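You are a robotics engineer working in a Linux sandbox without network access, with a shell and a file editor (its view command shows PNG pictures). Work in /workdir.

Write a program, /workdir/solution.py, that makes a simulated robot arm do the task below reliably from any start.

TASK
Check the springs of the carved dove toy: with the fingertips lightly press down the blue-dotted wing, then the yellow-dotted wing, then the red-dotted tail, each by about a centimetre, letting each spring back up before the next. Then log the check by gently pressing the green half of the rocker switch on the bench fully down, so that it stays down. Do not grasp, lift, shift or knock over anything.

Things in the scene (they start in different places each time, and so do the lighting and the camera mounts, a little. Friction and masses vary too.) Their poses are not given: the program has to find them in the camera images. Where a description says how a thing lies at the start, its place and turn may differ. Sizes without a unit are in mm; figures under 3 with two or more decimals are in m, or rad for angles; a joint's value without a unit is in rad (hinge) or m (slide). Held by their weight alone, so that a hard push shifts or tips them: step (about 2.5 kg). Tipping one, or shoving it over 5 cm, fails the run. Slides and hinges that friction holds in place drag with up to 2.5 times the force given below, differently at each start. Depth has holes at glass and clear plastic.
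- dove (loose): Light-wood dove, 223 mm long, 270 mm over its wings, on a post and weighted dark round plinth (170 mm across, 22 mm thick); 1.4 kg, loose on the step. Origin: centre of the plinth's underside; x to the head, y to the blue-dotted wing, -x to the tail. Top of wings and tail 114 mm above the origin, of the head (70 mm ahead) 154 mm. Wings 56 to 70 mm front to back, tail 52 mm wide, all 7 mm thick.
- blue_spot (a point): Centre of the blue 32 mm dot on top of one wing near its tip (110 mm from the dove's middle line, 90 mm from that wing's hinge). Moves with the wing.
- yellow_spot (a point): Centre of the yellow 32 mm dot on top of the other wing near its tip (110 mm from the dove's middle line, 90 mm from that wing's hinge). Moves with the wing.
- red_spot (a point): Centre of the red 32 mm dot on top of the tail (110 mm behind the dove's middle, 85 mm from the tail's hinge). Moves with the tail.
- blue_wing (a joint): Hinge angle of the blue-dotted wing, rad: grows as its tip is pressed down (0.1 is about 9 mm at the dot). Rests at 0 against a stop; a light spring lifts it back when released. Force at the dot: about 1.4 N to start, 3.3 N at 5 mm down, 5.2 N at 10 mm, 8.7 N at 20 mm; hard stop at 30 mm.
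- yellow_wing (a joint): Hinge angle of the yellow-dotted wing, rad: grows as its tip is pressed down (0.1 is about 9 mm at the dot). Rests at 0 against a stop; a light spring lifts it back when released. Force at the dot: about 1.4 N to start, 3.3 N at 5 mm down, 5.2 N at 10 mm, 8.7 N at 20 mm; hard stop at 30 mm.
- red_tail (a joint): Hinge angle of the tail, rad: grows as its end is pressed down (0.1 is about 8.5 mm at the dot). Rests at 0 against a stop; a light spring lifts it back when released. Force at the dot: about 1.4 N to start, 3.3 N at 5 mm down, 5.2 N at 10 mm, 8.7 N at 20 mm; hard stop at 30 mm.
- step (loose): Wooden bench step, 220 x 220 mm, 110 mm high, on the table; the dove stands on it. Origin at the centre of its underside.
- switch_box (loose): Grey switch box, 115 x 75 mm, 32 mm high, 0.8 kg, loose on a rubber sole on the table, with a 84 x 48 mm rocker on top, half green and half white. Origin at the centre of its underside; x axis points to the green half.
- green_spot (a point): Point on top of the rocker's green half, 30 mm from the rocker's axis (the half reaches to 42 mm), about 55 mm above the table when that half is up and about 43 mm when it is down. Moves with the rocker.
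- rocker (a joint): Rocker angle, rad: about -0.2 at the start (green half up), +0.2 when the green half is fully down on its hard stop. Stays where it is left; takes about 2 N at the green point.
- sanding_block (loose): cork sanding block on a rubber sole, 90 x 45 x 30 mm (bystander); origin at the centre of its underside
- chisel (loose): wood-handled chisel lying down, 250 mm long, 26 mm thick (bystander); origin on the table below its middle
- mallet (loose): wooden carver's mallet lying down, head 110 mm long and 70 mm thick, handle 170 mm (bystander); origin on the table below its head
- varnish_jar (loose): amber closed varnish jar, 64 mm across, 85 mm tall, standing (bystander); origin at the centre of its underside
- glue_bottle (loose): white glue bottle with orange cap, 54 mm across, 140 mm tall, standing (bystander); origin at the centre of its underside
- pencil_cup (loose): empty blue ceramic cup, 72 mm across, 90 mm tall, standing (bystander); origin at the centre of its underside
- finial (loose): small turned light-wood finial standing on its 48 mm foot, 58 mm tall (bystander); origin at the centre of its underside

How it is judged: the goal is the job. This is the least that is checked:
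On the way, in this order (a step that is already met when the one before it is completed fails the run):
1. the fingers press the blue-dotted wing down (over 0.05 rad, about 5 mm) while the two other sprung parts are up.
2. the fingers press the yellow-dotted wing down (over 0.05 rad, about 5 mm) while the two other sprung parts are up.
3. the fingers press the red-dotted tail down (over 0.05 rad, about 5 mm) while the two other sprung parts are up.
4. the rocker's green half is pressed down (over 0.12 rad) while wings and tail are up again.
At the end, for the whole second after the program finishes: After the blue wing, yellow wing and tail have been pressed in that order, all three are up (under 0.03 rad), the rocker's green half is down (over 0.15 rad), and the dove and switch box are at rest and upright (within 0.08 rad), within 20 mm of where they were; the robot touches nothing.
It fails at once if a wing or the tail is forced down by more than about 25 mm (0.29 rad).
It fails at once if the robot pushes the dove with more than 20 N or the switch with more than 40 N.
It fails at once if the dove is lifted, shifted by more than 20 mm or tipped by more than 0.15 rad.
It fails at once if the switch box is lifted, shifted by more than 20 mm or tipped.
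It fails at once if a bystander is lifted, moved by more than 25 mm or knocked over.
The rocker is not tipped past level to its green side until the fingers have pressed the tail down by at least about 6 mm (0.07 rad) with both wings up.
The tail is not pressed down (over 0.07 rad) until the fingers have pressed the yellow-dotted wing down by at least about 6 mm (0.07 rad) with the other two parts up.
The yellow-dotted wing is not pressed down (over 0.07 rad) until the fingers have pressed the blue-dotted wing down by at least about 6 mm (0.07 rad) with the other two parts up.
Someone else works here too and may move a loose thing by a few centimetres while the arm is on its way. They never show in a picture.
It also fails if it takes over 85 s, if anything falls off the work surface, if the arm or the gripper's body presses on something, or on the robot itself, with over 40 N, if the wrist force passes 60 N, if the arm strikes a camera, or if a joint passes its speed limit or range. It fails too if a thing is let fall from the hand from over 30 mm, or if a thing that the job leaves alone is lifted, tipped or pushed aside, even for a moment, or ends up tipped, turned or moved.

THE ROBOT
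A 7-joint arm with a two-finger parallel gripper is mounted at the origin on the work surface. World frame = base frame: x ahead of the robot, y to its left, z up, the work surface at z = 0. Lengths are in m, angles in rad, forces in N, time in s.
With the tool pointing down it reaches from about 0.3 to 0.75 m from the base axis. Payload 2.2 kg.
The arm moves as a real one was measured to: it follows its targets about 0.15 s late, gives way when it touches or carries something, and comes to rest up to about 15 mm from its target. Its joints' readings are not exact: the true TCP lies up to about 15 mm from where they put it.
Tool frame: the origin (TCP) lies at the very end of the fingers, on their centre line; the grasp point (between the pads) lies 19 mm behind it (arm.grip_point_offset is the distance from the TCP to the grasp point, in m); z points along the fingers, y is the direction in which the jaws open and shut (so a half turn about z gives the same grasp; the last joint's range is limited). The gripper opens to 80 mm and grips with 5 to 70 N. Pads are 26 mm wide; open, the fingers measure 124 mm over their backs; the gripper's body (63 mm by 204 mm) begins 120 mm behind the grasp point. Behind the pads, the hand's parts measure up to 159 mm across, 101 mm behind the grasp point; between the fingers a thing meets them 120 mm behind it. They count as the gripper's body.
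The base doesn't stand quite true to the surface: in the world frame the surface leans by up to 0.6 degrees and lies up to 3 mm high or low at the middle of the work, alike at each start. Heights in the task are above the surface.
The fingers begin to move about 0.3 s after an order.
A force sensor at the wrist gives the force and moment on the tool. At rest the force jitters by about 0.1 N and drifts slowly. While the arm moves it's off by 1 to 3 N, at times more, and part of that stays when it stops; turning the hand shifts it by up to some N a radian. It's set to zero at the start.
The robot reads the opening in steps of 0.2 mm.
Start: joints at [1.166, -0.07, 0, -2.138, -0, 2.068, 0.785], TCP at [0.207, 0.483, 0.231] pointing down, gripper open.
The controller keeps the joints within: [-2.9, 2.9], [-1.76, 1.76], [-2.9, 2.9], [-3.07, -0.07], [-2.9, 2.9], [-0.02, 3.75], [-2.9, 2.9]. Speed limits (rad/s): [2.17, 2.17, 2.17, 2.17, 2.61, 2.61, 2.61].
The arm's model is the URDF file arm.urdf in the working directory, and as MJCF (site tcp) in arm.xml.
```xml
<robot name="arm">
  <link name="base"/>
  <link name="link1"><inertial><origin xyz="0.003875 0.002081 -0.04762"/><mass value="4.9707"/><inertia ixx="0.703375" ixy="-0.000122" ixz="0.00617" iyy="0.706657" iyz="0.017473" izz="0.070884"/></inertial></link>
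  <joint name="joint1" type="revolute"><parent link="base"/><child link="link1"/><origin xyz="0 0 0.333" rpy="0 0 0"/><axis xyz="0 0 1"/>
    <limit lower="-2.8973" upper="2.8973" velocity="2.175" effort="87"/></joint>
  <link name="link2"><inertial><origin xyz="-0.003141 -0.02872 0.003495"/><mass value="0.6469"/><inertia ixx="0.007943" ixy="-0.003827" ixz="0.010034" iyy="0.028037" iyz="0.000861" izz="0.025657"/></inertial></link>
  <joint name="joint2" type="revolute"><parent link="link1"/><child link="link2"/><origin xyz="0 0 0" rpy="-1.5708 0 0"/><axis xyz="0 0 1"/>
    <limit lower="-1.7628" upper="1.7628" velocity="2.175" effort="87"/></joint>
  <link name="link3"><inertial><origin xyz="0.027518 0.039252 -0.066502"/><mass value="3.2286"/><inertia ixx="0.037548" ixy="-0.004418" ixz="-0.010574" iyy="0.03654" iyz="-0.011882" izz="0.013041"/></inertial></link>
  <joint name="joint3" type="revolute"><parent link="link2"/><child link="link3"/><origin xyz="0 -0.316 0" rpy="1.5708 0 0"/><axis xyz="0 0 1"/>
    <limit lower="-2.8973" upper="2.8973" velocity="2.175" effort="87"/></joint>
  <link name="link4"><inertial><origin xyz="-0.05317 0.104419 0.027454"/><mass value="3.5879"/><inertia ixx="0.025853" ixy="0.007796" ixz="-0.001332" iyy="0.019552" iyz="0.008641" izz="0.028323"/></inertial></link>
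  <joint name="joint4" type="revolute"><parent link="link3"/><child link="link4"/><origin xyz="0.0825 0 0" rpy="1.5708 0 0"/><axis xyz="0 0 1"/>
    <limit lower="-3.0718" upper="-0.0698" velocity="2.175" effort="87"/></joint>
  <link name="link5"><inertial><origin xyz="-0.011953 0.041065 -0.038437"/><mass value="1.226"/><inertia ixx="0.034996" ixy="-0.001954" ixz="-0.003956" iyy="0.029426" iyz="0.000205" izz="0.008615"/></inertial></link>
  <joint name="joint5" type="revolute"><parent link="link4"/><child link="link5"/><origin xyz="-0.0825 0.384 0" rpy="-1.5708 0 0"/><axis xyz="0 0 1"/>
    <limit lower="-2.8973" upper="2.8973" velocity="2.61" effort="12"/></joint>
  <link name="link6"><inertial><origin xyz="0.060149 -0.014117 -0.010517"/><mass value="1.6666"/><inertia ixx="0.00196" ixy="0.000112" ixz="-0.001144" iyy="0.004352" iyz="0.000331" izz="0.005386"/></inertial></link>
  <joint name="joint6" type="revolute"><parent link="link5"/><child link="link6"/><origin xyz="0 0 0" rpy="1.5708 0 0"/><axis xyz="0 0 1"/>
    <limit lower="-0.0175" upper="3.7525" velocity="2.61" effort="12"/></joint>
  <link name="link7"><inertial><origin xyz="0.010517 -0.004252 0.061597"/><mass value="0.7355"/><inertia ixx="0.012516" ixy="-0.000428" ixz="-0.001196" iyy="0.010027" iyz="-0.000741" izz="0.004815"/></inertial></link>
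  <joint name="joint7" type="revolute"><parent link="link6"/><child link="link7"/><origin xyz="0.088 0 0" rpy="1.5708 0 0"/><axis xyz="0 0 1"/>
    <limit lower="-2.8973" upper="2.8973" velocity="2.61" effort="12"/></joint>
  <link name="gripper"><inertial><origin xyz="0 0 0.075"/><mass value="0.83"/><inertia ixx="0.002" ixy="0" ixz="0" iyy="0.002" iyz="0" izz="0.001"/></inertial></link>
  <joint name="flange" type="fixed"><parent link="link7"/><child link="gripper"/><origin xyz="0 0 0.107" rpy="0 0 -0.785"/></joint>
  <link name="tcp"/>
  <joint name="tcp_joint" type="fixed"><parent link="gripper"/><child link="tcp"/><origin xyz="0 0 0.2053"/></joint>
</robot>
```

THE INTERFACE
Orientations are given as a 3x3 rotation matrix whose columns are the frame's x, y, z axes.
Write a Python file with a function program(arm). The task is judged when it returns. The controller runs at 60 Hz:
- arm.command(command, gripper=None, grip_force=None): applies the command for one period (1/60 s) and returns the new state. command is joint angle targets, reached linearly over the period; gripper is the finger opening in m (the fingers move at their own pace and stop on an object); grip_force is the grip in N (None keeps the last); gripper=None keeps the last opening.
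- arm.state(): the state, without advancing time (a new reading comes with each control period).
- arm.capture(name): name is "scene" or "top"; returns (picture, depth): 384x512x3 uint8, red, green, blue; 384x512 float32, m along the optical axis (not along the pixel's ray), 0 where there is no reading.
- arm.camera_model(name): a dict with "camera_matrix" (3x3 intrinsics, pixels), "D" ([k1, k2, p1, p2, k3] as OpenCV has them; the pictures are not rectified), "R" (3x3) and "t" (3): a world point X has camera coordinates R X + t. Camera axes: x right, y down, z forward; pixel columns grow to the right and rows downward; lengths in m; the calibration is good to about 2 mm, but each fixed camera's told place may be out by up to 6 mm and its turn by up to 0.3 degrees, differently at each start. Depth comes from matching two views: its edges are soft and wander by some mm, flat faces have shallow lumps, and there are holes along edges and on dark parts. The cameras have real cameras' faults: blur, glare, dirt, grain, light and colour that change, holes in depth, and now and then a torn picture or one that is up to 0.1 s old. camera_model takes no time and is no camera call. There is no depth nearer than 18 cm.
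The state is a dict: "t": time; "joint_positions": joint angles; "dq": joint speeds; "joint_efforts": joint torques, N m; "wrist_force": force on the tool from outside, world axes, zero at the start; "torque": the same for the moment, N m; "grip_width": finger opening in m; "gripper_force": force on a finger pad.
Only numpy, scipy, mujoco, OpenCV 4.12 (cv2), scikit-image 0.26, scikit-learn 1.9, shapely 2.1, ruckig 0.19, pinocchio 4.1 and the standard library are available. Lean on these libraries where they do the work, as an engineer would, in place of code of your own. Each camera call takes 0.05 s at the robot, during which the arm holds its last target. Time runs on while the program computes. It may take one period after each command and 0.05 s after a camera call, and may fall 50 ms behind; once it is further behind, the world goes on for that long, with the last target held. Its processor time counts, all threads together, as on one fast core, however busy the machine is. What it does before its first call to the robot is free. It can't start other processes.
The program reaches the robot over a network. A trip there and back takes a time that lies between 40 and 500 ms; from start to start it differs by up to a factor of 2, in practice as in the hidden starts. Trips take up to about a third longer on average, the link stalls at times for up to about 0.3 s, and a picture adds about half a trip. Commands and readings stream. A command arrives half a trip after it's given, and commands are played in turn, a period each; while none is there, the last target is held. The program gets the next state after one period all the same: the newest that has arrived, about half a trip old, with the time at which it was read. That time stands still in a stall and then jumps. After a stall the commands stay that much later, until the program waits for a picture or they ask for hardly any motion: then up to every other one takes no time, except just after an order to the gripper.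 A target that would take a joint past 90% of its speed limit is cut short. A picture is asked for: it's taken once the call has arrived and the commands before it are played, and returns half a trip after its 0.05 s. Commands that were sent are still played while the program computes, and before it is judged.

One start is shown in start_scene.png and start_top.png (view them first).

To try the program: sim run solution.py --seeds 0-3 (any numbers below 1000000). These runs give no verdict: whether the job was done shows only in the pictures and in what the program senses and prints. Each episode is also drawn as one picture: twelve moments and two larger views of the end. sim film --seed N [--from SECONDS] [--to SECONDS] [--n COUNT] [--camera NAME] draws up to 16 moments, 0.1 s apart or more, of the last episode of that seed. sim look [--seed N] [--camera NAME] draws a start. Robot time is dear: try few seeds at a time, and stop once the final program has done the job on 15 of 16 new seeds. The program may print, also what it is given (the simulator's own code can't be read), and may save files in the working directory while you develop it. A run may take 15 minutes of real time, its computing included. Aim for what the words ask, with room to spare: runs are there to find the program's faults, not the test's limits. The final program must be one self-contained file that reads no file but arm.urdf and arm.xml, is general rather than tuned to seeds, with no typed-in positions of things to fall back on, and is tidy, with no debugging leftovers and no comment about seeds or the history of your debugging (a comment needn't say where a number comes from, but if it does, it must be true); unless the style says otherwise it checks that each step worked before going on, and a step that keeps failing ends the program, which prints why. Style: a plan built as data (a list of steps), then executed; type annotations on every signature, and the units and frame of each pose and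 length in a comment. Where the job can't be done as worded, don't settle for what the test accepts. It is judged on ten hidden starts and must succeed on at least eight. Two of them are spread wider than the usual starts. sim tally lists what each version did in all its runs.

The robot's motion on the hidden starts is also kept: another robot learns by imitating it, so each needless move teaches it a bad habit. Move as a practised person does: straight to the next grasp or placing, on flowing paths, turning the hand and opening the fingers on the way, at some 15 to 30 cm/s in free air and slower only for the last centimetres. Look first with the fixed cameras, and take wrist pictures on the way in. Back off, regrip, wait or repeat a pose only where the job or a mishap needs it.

View /workdir/start_scene.png

View /workdir/start_top.png

```bash
cd /workdir; ls -la; cat arm.xml; sim --help; sim run --help; sim look --help; sim film --help; nproc; python -V
```

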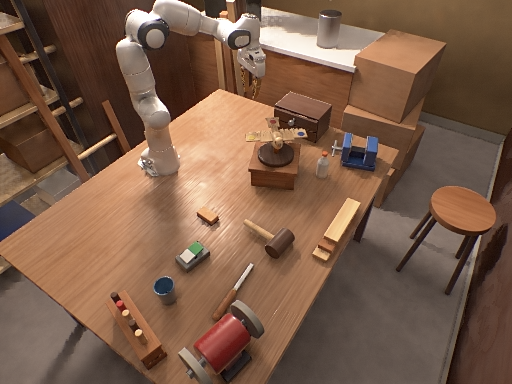

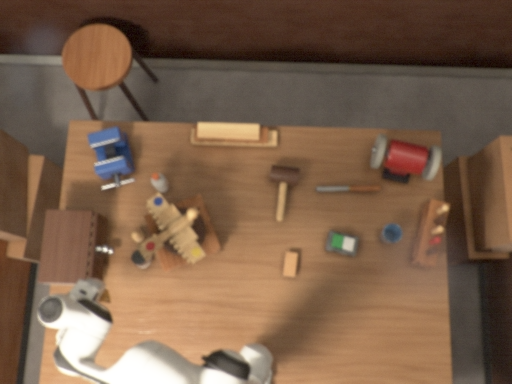

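```text
total 552
drwxr-xr-x  3 agent agent   4096 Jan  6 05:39 .
drwxr-xr-x 23 root  root    4096 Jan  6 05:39 ..
-rw-r--r--  1 agent agent   3568 Jan  1  1970 arm.urdf
-rw-r--r--  1 agent agent   2539 Jan  1  1970 arm.xml
drwxr-xr-x  2 agent agent   4096 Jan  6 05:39 pics
-rw-r--r--  1 agent agent 292771 Jan  1  1970 start_scene.png
-rw-r--r--  1 agent agent 249710 Jan  1  1970 start_top.png
<mujoco model="arm">
  <compiler angle="radian" eulerseq="XYZ"/>
  <worldbody>
    <body name="link1" pos="0 0 0.333" euler="0 0 0">
      <joint name="joint1" axis="0 0 1" range="-2.8973 2.8973" armature="0.178"/>
      <inertial pos="0.003875 0.002081 -0.04762" mass="4.9707" fullinertia="0.703375 0.706657 0.070884 -0.000122 0.00617 0.017473"/>
      <body name="link2" pos="0 0 0" euler="-1.5708 0 0">
        <joint name="joint2" axis="0 0 1" range="-1.7628 1.7628" armature="0.224"/>
        <inertial pos="-0.003141 -0.02872 0.003495" mass="0.6469" fullinertia="0.007943 0.028037 0.025657 -0.003827 0.010034 0.000861"/>
        <body name="link3" pos="0 -0.316 0" euler="1.5708 0 0">
          <joint name="joint3" axis="0 0 1" range="-2.8973 2.8973" armature="0.163"/>
          <inertial pos="0.027518 0.039252 -0.066502" mass="3.2286" fullinertia="0.037548 0.03654 0.013041 -0.004418 -0.010574 -0.011882"/>
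          <body name="link4" pos="0.0825 0 0" euler="1.5708 0 0">
            <joint name="joint4" axis="0 0 1" range="-3.0718 -0.0698" armature="0.0147"/>
            <inertial pos="-0.05317 0.104419 0.027454" mass="3.5879" fullinertia="0.025853 0.019552 0.028323 0.007796 -0.001332 0.008641"/>
            <body name="link5" pos="-0.0825 0.384 0" euler="-1.5708 0 0">
              <joint name="joint5" axis="0 0 1" range="-2.8973 2.8973" armature="0.0793"/>
              <inertial pos="-0.011953 0.041065 -0.038437" mass="1.226" fullinertia="0.034996 0.029426 0.008615 -0.001954 -0.003956 0.000205"/>
              <body name="link6" pos="0 0 0" euler="1.5708 0 0">
                <joint name="joint6" axis="0 0 1" range="-0.0175 3.7525" armature="0.0414"/>
                <inertial pos="0.060149 -0.014117 -0.010517" mass="1.6666" fullinertia="0.00196 0.004352 0.005386 0.000112 -0.001144 0.000331"/>
                <body name="link7" pos="0.088 0 0" euler="1.5708 0 0">
                  <joint name="joint7" axis="0 0 1" range="-2.8973 2.8973" armature="0.0268"/>
                  <inertial pos="0.010517 -0.004252 0.061597" mass="0.7355" fullinertia="0.012516 0.010027 0.004815 -0.000428 -0.001196 -0.000741"/>
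                  <body name="gripper" pos="0 0 0.107" euler="0 0 -0.785">
                    <inertial pos="0 0 0.075" mass="0.83" diaginertia="0.002 0.002 0.001"/>
                    <site name="tcp" pos="0 0 0.2053"/>
                  </body>
                </body>
              </body>
            </body>
          </body>
        </body>
      </body>
    </body>
  </worldbody>
</mujoco>usage: sim [-h] {run,look,film,tally} ...

positional arguments:
  {run,look,film,tally}

options:
  -h, --help            show this help message and exit
usage: sim run [-h] [--seeds SEEDS] [--film] program

positional arguments:
  program

options:
  -h, --help     show this help message and exit
  --seeds SEEDS
  --film
usage: sim look [-h] [--seed SEED] [--camera CAMERA]

options:
  -h, --help       show this help message and exit
  --seed SEED
  --camera CAMERA
usage: sim film [-h] [--seed SEED] [--from START] [--to STOP] [--n N]
                [--camera CAMERA]

options:
  -h, --help       show this help message and exit
  --seed SEED
  --from START
  --to STOP
  --n N
  --camera CAMERA
4
Python 3.13.15
```

```bash
cd /workdir; mkdir -p data; cat > grab.py <<'E'
import numpy as np, pickle, time, os
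def program(arm):
    out={'state':arm.state()}
    print(arm.state(), [a for a in dir(arm) if not a.startswith('_')])
    for n in ('top','scene'):
        out[n]=[]
        for i in range(3):
            t=arm.state()['t']
            out[n].append(arm.capture(n))
            print(n,t,arm.state()['t'])
        out[n+'_m']=arm.camera_model(n)
        print(out[n+'_m'])
    k=len(os.listdir('data'))
    pickle.dump(out,open(f'data/g{time.time_ns()}.pkl','wb'))
E
time sim run grab.py --seeds 0-1; ls data pics; sim tally
```

```text
seed 0: ran (2.43 s)
  peaks (forces smoothed over 0.04 s; joint_speed as a share of its limit): {'wrist_N': 0.1, 'joint_speed': 0.0}
  printed:
    {'t': 0.0, 'joint_positions': array([ 1.16599607e+00, -7.08321643e-02,  7.64857379e-06, -2.14011951e+00,
           -1.97866502e-07,  2.06793547e+00,  7.85007626e-01]), 'dq': array([-3.85844608e-03, -1.83083826e-03, -3.01734776e-03,  3.21338101e-05,
            2.19106624e-03,  5.42785372e-03,  4.35417980e-04]), 'joint_efforts': array([-1.47076113e-01, -2.80008943e+01, -2.12496703e-01,  2.29131504e+01,
            5.61069769e-01,  2.44382917e+00,  2.30112103e-02]), 'wrist_force': array([0., 0., 0.]), 'torque': array([-0.00252543, -0.00163354, -0.00379865]), 'gripper_force': 0.0, 'grip_width': 0.080541} ['PlanningError', 'camera_model', 'capture', 'command', 'grip_point_offset', 'state']
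    top 0.0 0.15
    top 0.15 0.325
    top 0.325 0.525
    {'camera_matrix': array([[486.72      ,   0.        , 260.40666667],
           [  0.        , 486.72      , 207.5       ],
           [  0.        ,   0.        ,   1.        ]]), 'D': array([-0.0055,  0.    ,  0.    ,  0.    ,  0.    ]), 'R': array([[-0.01858693, -0.9997529 , -0.01219308],
           [-0.97566387,  0.02080127, -0.21828266],
           [ 0.21848236,  0.00783914, -0.97580941]]), 't': array([-0.03518171,  0.61233826,  1.75989543])}
    scene 0.525 0.7083
    scene 0.7083 0.9
    scene 0.9 1.0917
    {'camera_matrix': array([[345.12      ,   0.        , 263.21733333],
           [  0.        , 344.74666667, 191.98      ],
           [  0.        ,   0.        ,   1.        ]]), 'D': array([-5.457e-02,  6.415e-02,  2.800e-04, -1.000e-05, -2.073e-02]), 'R': array([[ 0.8237499 ,  0.56692881,  0.00527484],
           [ 0.41537813, -0.59716165, -0.68619164],
           [-0.38587188,  0.56744135, -0.72740168]]), 't': array([-0.46131946, -0.1630056 ,  1.74365457])}
seed 1: ran (2.38 s)
  peaks (forces smoothed over 0.04 s; joint_speed as a share of its limit): {'wrist_N': 0.1, 'joint_speed': 0.0}
  printed:
    {'t': 0.0, 'joint_positions': array([ 1.16600092e+00, -7.08277204e-02,  8.86176403e-07, -2.14012434e+00,
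            1.17192371e-06,  2.06794830e+00,  7.84998042e-01]), 'dq': array([-0.00329377, -0.00039675,  0.00435   ,  0.00337275,  0.00267579,
            0.00249673,  0.00154173]), 'joint_efforts': array([-1.45765235e-01, -2.79911401e+01, -2.07807513e-01,  2.29247616e+01,
            5.69758668e-01,  2.44757546e+00,  2.28584861e-02]), 'wrist_force': array([0., 0., 0.]), 'torque': array([ 0.00374854, -0.0085765 ,  0.00253744]), 'gripper_force': 0.0, 'grip_width': 0.080541} ['PlanningError', 'camera_model', 'capture', 'command', 'grip_point_offset', 'state']
    top 0.0 0.1333
    top 0.1333 0.3167
    top 0.3167 0.5
    {'camera_matrix': array([[486.72      ,   0.        , 260.40666667],
           [  0.        , 486.72      , 207.5       ],
           [  0.        ,   0.        ,   1.        ]]), 'D': array([-0.0055,  0.    ,  0.    ,  0.    ,  0.    ]), 'R': array([[-0.03257006, -0.99927585, -0.01967127],
           [-0.97423659,  0.03613622, -0.22261456],
           [ 0.2231642 ,  0.0119139 , -0.97470806]]), 't': array([-0.00814207,  0.60831616,  1.78154454])}
    scene 0.5 0.6833
    scene 0.6833 0.8583
    scene 0.8583 1.0417
    {'camera_matrix': array([[345.12      ,   0.        , 263.21733333],
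           [  0.        , 344.74666667, 191.98      ],
           [  0.        ,   0.        ,   1.        ]]), 'D': array([-5.457e-02,  6.415e-02,  2.800e-04, -1.000e-05, -2.073e-02]), 'R': array([[ 0.82909297,  0.55899416,  0.01141808],
           [ 0.40176545, -0.58144258, -0.70746665],
           [-0.38883077,  0.59114301, -0.70665449]]), 't': array([-0.47104523, -0.15075291,  1.72871258])}
2 run
data:
g1799213999115105220.pkl
g1799213999296667591.pkl

pics:
version 1, grab.py: 2 runs, on seeds 0-1; peak wrist force 0 N, highest fall 0 mm, largest shift of a thing to be left alone 0 mm
The program as it stands hasn't run.

real	0m4.653s
user	0m0.008s
sys	0m0.019s
```

```bash
cd /workdir; sim run grab.py --seeds 2-13 | grep -E "^seed|top 0.0"; ls pics data; cat > view.py <<'E'
import numpy as np,pickle,glob,cv2
fs=sorted(glob.glob('data/g*.pkl'))
for n in ('top','scene'):
    ims=[pickle.load(open(f,'rb'))[n][0][0] for f in fs[:12]]
    cv2.imwrite(f'all_{n}.png',np.vstack([np.hstack(ims[i:i+3]) for i in range(0,12,3)])[...,::-1])
E
python view.py
```

View /workdir/all_top.png

View /workdir/all_scene.png

```text
seed 2: ran (2.46 s)
    top 0.0 0.15
seed 3: ran (2.66 s)
    top 0.0 0.1667
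seed 4: ran (2.58 s)
    top 0.0 0.1667
seed 5: ran (2.61 s)
    top 0.0 0.1667
seed 6: ran (2.68 s)
    top 0.0 0.1667
seed 7: ran (2.81 s)
    top 0.0 0.1833
seed 8: ran (2.67 s)
    top 0.0 0.175
seed 9: ran (2.33 s)
    top 0.0 0.1333
seed 10: ran (2.69 s)
    top 0.0 0.1667
seed 11: ran (2.35 s)
    top 0.0 0.1333
seed 12: ran (2.58 s)
    top 0.0 0.1583
seed 13: ran (2.38 s)
    top 0.0 0.1417
data:
g1799213999115105220.pkl
g1799213999296667591.pkl
g1799214010491014002.pkl
g1799214010692234302.pkl
g1799214010708046685.pkl
g1799214010770934169.pkl
g1799214015785834162.pkl
g1799214016079146509.pkl
g1799214016108983133.pkl
g1799214016144840267.pkl
g1799214021052485410.pkl
g1799214021353287448.pkl
g1799214021367260449.pkl
g1799214021431308414.pkl

pics:
```

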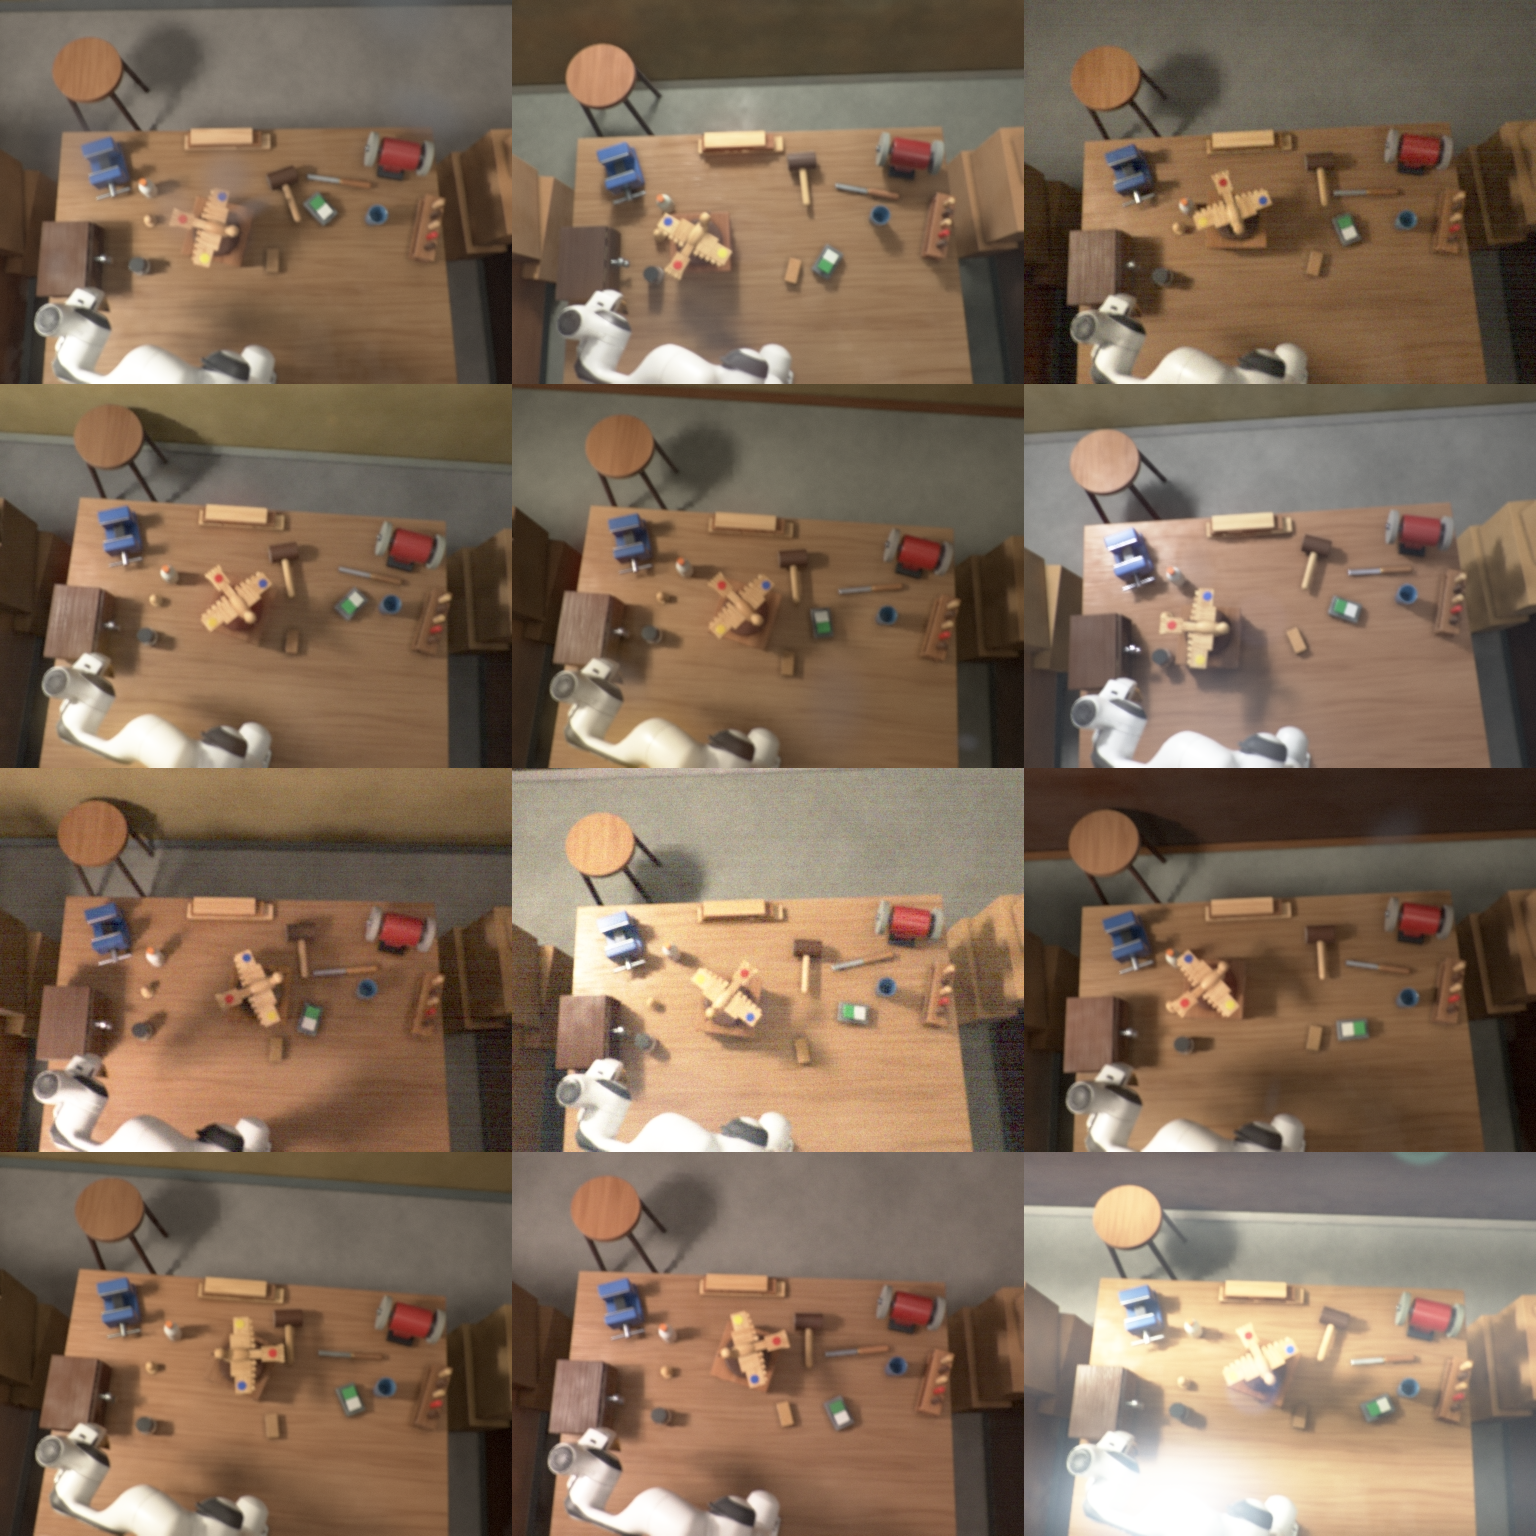

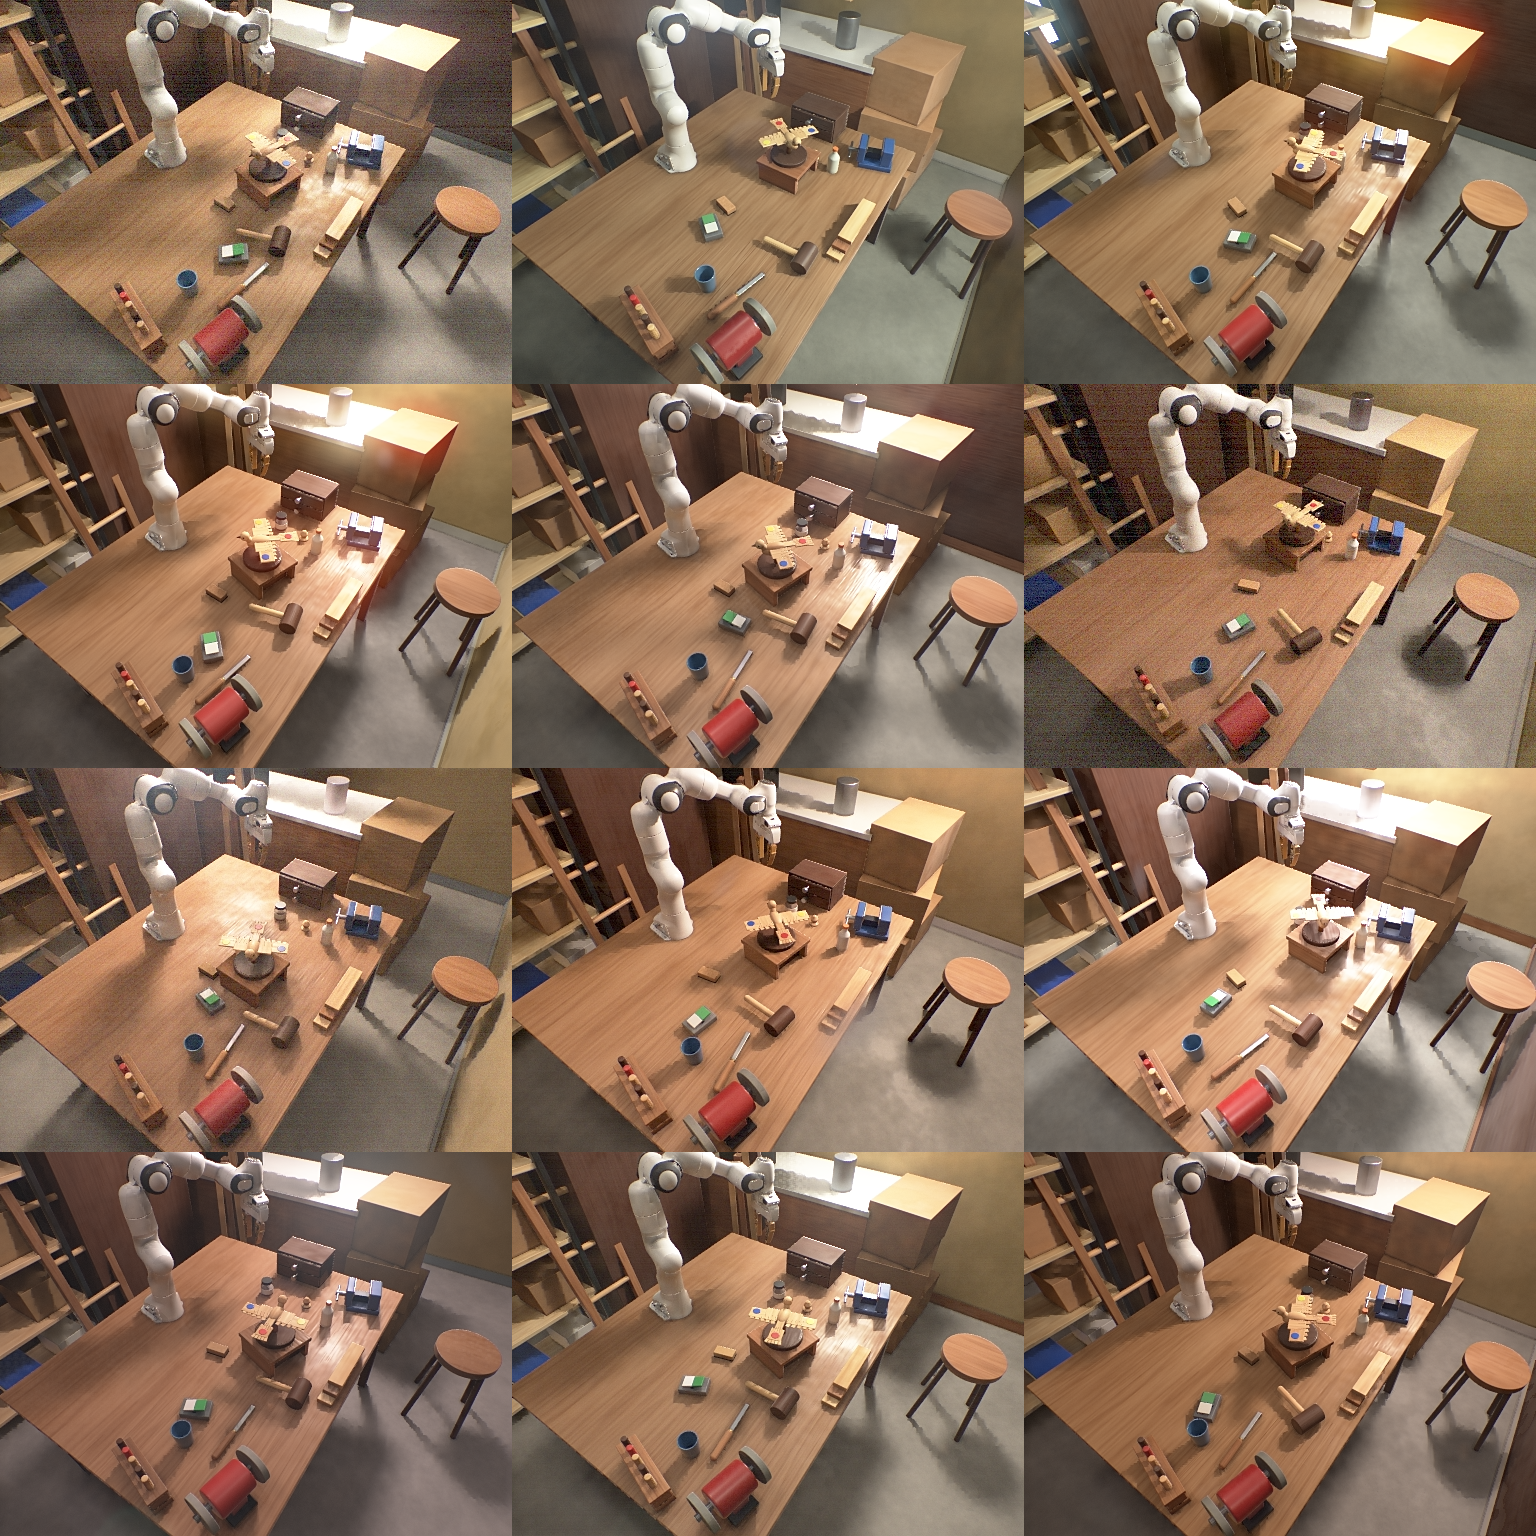

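```bash
cd /workdir; cat > dv.py <<'E'
import numpy as np,pickle,glob,cv2
fs=sorted(glob.glob('data/g*.pkl'))
def cloud(d,m):
    v,u=np.mgrid[:384,:512]
    n=cv2.undistortPoints(np.stack([u,v],-1).reshape(-1,1,2).astype(float),m['camera_matrix'],m['D']).reshape(384,512,2)
    P=np.dstack([n,np.ones((384,512))])*d[...,None]
    return (P-m['t'])@m['R']
if __name__=='__main__':
  rows=[]
  for f in [fs[i] for i in (0,1,7)]:
    o=pickle.load(open(f,'rb')); row=[]
    for n in ('top','scene'):
        im,d=o[n][0]; m=o[n+'_m']; print(n,-m['R'].T@m['t'])
        W=cloud(d,m); z=W[...,2]
        c=cv2.applyColorMap(np.clip((z+.02)/.32*255,0,255).astype(np.uint8),cv2.COLORMAP_TURBO); c[d==0]=0
        c=c[110:384,20:420] if n=='top' else c[30:304,40:440]
        row.append(cv2.resize(c,None,fx=2,fy=2,interpolation=0))
        t=(abs(z)<.02)&(d>0)&(W[...,0]>.2)&(W[...,0]<.75)&(abs(W[...,1])<.5)
        A=np.c_[W[t][:,:2],np.ones(t.sum())]; k=np.linalg.lstsq(A,z[t],rcond=None)[0]; print(k,np.std(z[t]-A@k))
    rows.append(np.hstack(row))
  cv2.imwrite('d.png',np.vstack(rows))
E
python dv.py
```

View /workdir/d.png

```text
top [ 0.21227629 -0.06170649  1.85055638]
[ 0.00561508  0.01099599 -0.00485919] 0.006699123505564797
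scene [ 1.12054809 -0.8252271   1.15891758]
[-0.00277986  0.0125454   0.00422811] 0.005388539609263217
top [ 0.19480171 -0.05134357  1.87174568]
[-0.00206728  0.01344784 -0.00072498] 0.00675003931355098
scene [ 1.12328424 -0.84625899  1.12032829]
[ 0.00170472  0.01148293 -0.00195598] 0.005372353391585744
top [ 0.20517461 -0.05208563  1.8764151 ]
[ 0.0018019   0.00774441 -0.00524778] 0.007046187569223201
scene [ 1.12805302 -0.81792847  1.13169476]
[ 0.00405171  0.01187297 -0.00255658] 0.00580492133044907
```

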